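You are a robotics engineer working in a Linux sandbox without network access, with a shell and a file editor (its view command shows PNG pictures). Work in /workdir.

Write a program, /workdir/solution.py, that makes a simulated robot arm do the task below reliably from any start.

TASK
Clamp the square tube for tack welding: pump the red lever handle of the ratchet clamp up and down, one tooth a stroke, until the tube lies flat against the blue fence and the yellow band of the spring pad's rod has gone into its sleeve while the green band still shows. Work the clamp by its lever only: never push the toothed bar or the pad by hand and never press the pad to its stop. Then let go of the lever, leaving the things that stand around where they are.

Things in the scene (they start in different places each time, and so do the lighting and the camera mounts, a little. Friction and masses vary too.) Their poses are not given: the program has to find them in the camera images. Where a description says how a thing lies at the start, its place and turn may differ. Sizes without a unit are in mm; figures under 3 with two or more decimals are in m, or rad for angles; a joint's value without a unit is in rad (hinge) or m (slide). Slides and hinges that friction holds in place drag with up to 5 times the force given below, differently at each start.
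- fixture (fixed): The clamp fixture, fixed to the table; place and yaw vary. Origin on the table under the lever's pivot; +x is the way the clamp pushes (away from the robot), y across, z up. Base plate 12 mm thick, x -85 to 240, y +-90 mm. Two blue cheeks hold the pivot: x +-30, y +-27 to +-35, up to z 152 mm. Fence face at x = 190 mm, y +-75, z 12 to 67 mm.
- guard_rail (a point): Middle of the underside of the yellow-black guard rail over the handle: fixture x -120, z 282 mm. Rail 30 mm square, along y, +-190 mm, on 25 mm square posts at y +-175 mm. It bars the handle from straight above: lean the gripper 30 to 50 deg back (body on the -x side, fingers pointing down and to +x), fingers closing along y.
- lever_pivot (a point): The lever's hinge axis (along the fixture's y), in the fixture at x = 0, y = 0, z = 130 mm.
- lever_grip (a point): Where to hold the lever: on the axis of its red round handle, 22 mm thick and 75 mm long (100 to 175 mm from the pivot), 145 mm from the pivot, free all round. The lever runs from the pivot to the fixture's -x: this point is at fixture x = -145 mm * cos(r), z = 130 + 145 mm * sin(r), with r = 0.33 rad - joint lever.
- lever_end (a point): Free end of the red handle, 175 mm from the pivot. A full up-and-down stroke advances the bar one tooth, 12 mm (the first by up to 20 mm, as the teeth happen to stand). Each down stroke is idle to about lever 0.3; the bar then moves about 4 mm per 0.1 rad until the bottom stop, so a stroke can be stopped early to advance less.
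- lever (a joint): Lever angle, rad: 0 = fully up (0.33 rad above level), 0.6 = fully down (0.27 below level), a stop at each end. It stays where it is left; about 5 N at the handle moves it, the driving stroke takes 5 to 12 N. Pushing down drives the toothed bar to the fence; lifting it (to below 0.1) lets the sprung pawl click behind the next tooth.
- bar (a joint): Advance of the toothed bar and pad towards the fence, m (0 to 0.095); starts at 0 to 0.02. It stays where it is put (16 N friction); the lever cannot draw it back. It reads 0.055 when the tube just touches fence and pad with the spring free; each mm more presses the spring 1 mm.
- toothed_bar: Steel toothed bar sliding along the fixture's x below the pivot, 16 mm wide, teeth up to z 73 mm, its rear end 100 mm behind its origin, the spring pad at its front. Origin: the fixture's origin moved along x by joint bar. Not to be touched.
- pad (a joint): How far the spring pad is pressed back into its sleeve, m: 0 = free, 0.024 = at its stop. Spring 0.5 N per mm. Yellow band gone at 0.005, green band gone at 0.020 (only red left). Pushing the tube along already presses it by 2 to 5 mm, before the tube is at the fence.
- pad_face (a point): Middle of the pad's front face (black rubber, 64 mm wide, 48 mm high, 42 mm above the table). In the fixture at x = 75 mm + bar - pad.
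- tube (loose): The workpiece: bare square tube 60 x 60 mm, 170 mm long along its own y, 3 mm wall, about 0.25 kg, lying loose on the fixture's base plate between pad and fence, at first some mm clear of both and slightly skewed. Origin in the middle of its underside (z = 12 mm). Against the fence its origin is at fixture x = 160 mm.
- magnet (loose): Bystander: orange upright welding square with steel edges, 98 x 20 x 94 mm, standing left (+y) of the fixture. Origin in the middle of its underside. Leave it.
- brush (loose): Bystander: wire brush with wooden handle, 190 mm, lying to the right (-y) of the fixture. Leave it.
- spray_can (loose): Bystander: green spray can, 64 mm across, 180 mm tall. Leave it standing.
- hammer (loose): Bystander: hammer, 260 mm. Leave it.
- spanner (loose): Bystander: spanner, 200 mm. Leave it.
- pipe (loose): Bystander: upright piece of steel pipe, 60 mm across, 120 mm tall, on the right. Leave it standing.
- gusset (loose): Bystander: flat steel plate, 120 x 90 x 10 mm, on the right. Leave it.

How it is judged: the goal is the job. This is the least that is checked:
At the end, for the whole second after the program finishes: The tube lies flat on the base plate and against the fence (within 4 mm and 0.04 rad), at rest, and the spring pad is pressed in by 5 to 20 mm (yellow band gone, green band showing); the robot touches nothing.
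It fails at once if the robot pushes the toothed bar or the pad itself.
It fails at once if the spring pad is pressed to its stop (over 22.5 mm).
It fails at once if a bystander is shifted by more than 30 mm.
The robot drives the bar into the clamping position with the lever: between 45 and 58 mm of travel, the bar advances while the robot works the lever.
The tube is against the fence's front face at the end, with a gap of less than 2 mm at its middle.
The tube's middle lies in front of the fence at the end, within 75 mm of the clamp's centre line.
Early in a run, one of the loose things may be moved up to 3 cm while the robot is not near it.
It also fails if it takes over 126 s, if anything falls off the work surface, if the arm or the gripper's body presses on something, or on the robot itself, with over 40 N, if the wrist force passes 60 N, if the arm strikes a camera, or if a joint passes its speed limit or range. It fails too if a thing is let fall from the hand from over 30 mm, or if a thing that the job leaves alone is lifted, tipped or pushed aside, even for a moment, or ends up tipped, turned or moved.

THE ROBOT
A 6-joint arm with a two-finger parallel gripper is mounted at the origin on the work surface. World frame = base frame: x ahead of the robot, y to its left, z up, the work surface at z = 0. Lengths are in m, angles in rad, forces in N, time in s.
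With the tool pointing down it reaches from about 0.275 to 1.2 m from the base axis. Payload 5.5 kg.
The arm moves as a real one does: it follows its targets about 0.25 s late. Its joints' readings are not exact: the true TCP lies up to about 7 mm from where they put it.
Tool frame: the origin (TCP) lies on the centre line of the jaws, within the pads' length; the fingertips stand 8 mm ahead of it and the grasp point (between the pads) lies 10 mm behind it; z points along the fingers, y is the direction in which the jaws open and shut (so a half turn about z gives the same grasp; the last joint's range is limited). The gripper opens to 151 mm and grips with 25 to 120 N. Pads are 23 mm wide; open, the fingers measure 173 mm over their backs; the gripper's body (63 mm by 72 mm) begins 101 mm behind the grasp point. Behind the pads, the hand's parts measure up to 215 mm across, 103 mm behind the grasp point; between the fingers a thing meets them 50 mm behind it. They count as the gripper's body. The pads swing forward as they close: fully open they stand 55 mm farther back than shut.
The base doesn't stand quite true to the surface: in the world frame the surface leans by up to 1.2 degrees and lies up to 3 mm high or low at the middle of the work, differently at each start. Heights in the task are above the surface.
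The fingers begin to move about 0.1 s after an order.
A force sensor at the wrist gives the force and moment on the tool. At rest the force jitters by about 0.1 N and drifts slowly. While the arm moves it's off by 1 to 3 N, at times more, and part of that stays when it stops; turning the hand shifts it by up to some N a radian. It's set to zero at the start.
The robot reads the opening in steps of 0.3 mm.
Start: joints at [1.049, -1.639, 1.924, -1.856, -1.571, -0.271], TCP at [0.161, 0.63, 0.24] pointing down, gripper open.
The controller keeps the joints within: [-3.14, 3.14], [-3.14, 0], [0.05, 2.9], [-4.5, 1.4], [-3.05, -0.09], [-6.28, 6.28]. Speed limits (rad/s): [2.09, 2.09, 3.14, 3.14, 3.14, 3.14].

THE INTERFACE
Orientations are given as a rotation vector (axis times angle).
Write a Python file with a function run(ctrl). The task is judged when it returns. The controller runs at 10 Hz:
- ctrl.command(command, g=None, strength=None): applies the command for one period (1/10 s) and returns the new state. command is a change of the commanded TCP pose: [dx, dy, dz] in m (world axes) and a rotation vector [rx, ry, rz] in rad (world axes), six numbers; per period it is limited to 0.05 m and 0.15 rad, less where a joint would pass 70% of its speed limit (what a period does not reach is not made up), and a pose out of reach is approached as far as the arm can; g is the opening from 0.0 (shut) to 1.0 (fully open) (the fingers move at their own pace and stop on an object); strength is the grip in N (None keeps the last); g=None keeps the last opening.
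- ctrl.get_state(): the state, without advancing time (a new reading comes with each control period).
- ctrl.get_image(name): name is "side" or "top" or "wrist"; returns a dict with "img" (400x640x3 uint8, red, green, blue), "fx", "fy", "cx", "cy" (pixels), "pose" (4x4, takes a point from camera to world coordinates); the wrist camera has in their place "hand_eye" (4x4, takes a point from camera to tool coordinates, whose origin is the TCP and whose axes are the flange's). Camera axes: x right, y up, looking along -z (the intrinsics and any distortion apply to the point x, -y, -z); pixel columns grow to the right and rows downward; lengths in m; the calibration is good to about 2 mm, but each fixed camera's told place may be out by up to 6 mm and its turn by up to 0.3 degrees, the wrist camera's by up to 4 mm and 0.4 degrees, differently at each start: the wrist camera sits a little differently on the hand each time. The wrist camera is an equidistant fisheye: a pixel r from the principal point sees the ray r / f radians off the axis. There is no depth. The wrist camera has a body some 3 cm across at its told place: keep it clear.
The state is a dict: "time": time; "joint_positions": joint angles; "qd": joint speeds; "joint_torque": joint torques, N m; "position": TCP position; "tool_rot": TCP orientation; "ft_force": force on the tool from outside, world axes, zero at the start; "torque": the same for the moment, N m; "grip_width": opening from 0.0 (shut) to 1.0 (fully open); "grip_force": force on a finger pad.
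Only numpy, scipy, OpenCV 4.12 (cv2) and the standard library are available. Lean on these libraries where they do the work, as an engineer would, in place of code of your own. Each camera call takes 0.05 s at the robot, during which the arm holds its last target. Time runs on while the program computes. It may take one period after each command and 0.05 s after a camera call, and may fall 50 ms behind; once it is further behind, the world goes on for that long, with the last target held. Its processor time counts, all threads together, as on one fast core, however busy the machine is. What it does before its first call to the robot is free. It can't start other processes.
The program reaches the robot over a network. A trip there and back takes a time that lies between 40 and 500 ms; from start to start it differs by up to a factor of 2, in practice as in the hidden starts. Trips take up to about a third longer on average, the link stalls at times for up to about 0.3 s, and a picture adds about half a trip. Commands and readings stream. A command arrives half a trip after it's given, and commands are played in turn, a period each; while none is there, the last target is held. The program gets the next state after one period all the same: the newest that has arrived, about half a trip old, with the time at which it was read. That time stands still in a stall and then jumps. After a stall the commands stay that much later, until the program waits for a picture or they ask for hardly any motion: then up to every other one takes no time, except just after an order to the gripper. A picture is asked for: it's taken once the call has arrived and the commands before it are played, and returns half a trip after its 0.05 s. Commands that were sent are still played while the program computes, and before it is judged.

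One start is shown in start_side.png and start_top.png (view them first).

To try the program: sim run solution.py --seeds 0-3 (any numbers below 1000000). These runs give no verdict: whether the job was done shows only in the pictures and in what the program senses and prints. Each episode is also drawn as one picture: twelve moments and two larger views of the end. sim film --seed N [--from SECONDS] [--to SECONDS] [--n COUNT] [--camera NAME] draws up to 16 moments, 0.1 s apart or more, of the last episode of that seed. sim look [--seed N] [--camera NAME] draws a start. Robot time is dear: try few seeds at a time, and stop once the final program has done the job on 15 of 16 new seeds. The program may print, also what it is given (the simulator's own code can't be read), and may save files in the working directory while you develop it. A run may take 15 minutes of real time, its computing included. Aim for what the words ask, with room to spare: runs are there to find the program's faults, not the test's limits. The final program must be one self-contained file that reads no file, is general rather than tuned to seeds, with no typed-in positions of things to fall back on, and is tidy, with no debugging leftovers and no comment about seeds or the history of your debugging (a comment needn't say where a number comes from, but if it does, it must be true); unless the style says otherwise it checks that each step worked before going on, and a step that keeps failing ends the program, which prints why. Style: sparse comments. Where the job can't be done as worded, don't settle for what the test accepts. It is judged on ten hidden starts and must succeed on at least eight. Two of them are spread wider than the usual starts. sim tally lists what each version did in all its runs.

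View /workdir/start_side.png

View /workdir/start_top.png

```bash
cd /workdir; ls -la; sim --help; nproc; python3 -c "import scipy,numpy;print(scipy.__version__,numpy.__version__)"; python3 -c "import matplotlib"
```

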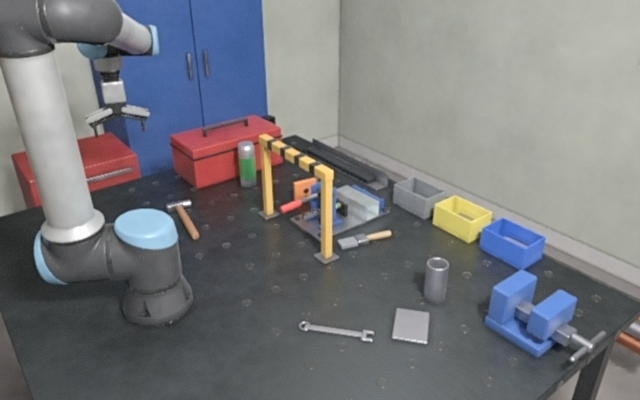

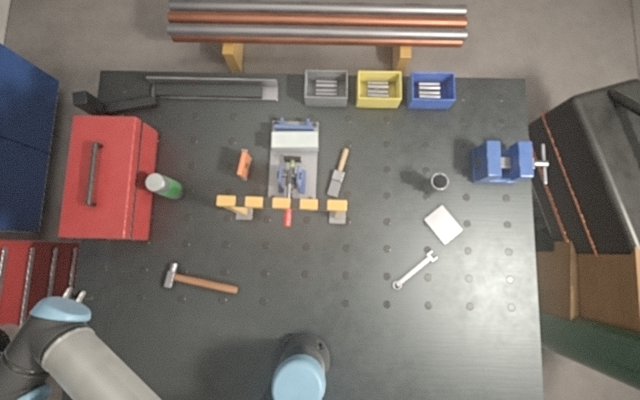

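```text
total 684
drwxr-xr-x  3 agent agent   4096 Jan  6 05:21 .
drwxr-xr-x 23 root  root    4096 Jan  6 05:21 ..
drwxr-xr-x  2 agent agent   4096 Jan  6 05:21 pics
-rw-r--r--  1 agent agent 324313 Jan  1  1970 start_side.png
-rw-r--r--  1 agent agent 357077 Jan  1  1970 start_top.png
usage: sim [-h] {run,look,film,tally} ...

positional arguments:
  {run,look,film,tally}

options:
  -h, --help            show this help message and exit
4
1.16.1 2.3.5
Traceback (most recent call last):
  File "<string>", line 1, in <module>
    import matplotlib
ModuleNotFoundError: No module named 'matplotlib'
```

```bash
cd /workdir; for c in run look film tally; do sim $c --help; done; ls pics
cat > probe.py <<'E'
import numpy as np, cv2, pickle, time
def run(ctrl):
    s=ctrl.get_state(); print(s)
    d={}
    for n in ("side","top","wrist"):
        d[n]=ctrl.get_image(n)
        print(n,{k:v for k,v in d[n].items() if k!='img'}, ctrl.get_state()['time'])
    d['s']=s
    pickle.dump(d,open('/workdir/p0.pkl','wb'))
E
sim run probe.py --seeds 0; ls . pics
```

```text
usage: sim run [-h] [--seeds SEEDS] [--film] program

positional arguments:
  program

options:
  -h, --help     show this help message and exit
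  --seeds SEEDS
  --film
usage: sim look [-h] [--seed SEED] [--camera CAMERA]

options:
  -h, --help       show this help message and exit
  --seed SEED
  --camera CAMERA
usage: sim film [-h] [--seed SEED] [--from START] [--to STOP] [--n N]
                [--camera CAMERA]

options:
  -h, --help       show this help message and exit
  --seed SEED
  --from START
  --to STOP
  --n N
  --camera CAMERA
usage: sim tally [-h] [program]

positional arguments:
  program

options:
  -h, --help  show this help message and exit
seed 0: ran (2.77 s)
  peaks (forces smoothed over 0.04 s; joint_speed as a share of its limit): {'wrist_N': 0.04, 'joint_speed': 0.0}
  printed:
    {'time': 0.0, 'joint_positions': array([ 1.04898646, -1.63870735,  1.92422585, -1.85629501, -1.57079988,
           -0.27103543]), 'qd': array([ 0.00054965, -0.00027875, -0.00110851, -0.0004284 , -0.00099383,
           -0.00018309]), 'joint_torque': array([ 8.53627929e-02, -4.14182674e+01, -4.69078598e+01, -4.50180630e+00,
           -2.50218107e-02,  9.79166850e-03]), 'position': array([0.16132576, 0.62966179, 0.23999761]), 'tool_rot': array([ 2.48180417e+00,  1.92618394e+00, -2.66886160e-05]), 'ft_force': array([0., 0., 0.]), 'torque': array([-3.72108151e-05, -5.23568056e-04,  3.16711762e-04]), 'grip_force': 0.0, 'grip_width': 0.9990716180371354}
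    side {'fx': 529.1704436573898, 'fy': 529.1704436573898, 'cx': 315.49531981307246, 'cy': 196.65907861585674, 'pose': array([[ 7.86530154e-01,  2.85363027e-01, -5.47666194e-01,
            -3.67900017e-01],
           [-6.17551540e-01,  3.64367752e-01, -6.97041058e-01,
            -1.22884695e+00],
           [ 6.42153760e-04,  8.86455912e-01,  4.62812601e-01,
             9.47377255e-01],
           [ 0.00000000e+00,  0.00000000e+00,  0.00000000e+00,
             1.00000000e+00]])} 0.3583
    top {'fx': 357.78090526571225, 'fy': 357.78090526571225, 'cx': 320.09873558225297, 'cy': 199.0330176523564, 'pose': array([[-0.00733646,  0.99257568, -0.12140714,  0.40182195],
           [-0.9999307 , -0.0083997 , -0.00824813, -0.07823162],
           [-0.00920667,  0.12133821,  0.99256852,  1.33471981],
           [ 0.        ,  0.        ,  0.        ,  1.        ]])} 0.8333
    wrist {'fx': 309.70691628693146, 'fy': 309.70691628693146, 'cx': 316.82763734286465, 'cy': 201.9567459047845, 'hand_eye': array([[ 2.11304014e-05,  9.36175913e-01,  3.51531875e-01,
             9.56107430e-02],
           [ 9.99999969e-01,  6.68488014e-05, -2.38136694e-04,
             1.90492594e-02],
           [-2.46437321e-04,  3.51531869e-01, -9.36175883e-01,
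            -2.14829035e-01],
           [ 0.00000000e+00,  0.00000000e+00,  0.00000000e+00,
             1.00000000e+00]])} 1.3083
1 run
.:
p0.pkl
pics
probe.py
start_side.png
start_top.png

pics:
```

```bash
cd /workdir; cat > v.py <<'E'
import pickle,cv2,numpy as np
d=pickle.load(open('p0.pkl','rb'))
t=d['top']['img'][80:280,180:400,::-1]; s=d['side']['img'][100:300,220:440,::-1]
cv2.imwrite('a.png',np.hstack([cv2.resize(x,None,fx=4,fy=4,interpolation=cv2.INTER_CUBIC) for x in (t,s)]))
cv2.imwrite('b.png',d['wrist']['img'][...,::-1])
E
python3 v.py; for s in 1 2 3 4 5 6; do sim look --seed $s --camera top; done; ls . pics
```

View /workdir/a.png

View /workdir/b.png

```text
picture: /workdir/pics/look_1.png
picture: /workdir/pics/look_2.png
picture: /workdir/pics/look_3.png
picture: /workdir/pics/look_4.png
picture: /workdir/pics/look_5.png
picture: /workdir/pics/look_6.png
.:
a.png
b.png
p0.pkl
pics
probe.py
start_side.png
start_top.png
v.py

pics:
look_1.png
look_2.png
look_3.png
look_4.png
look_5.png
look_6.png
```

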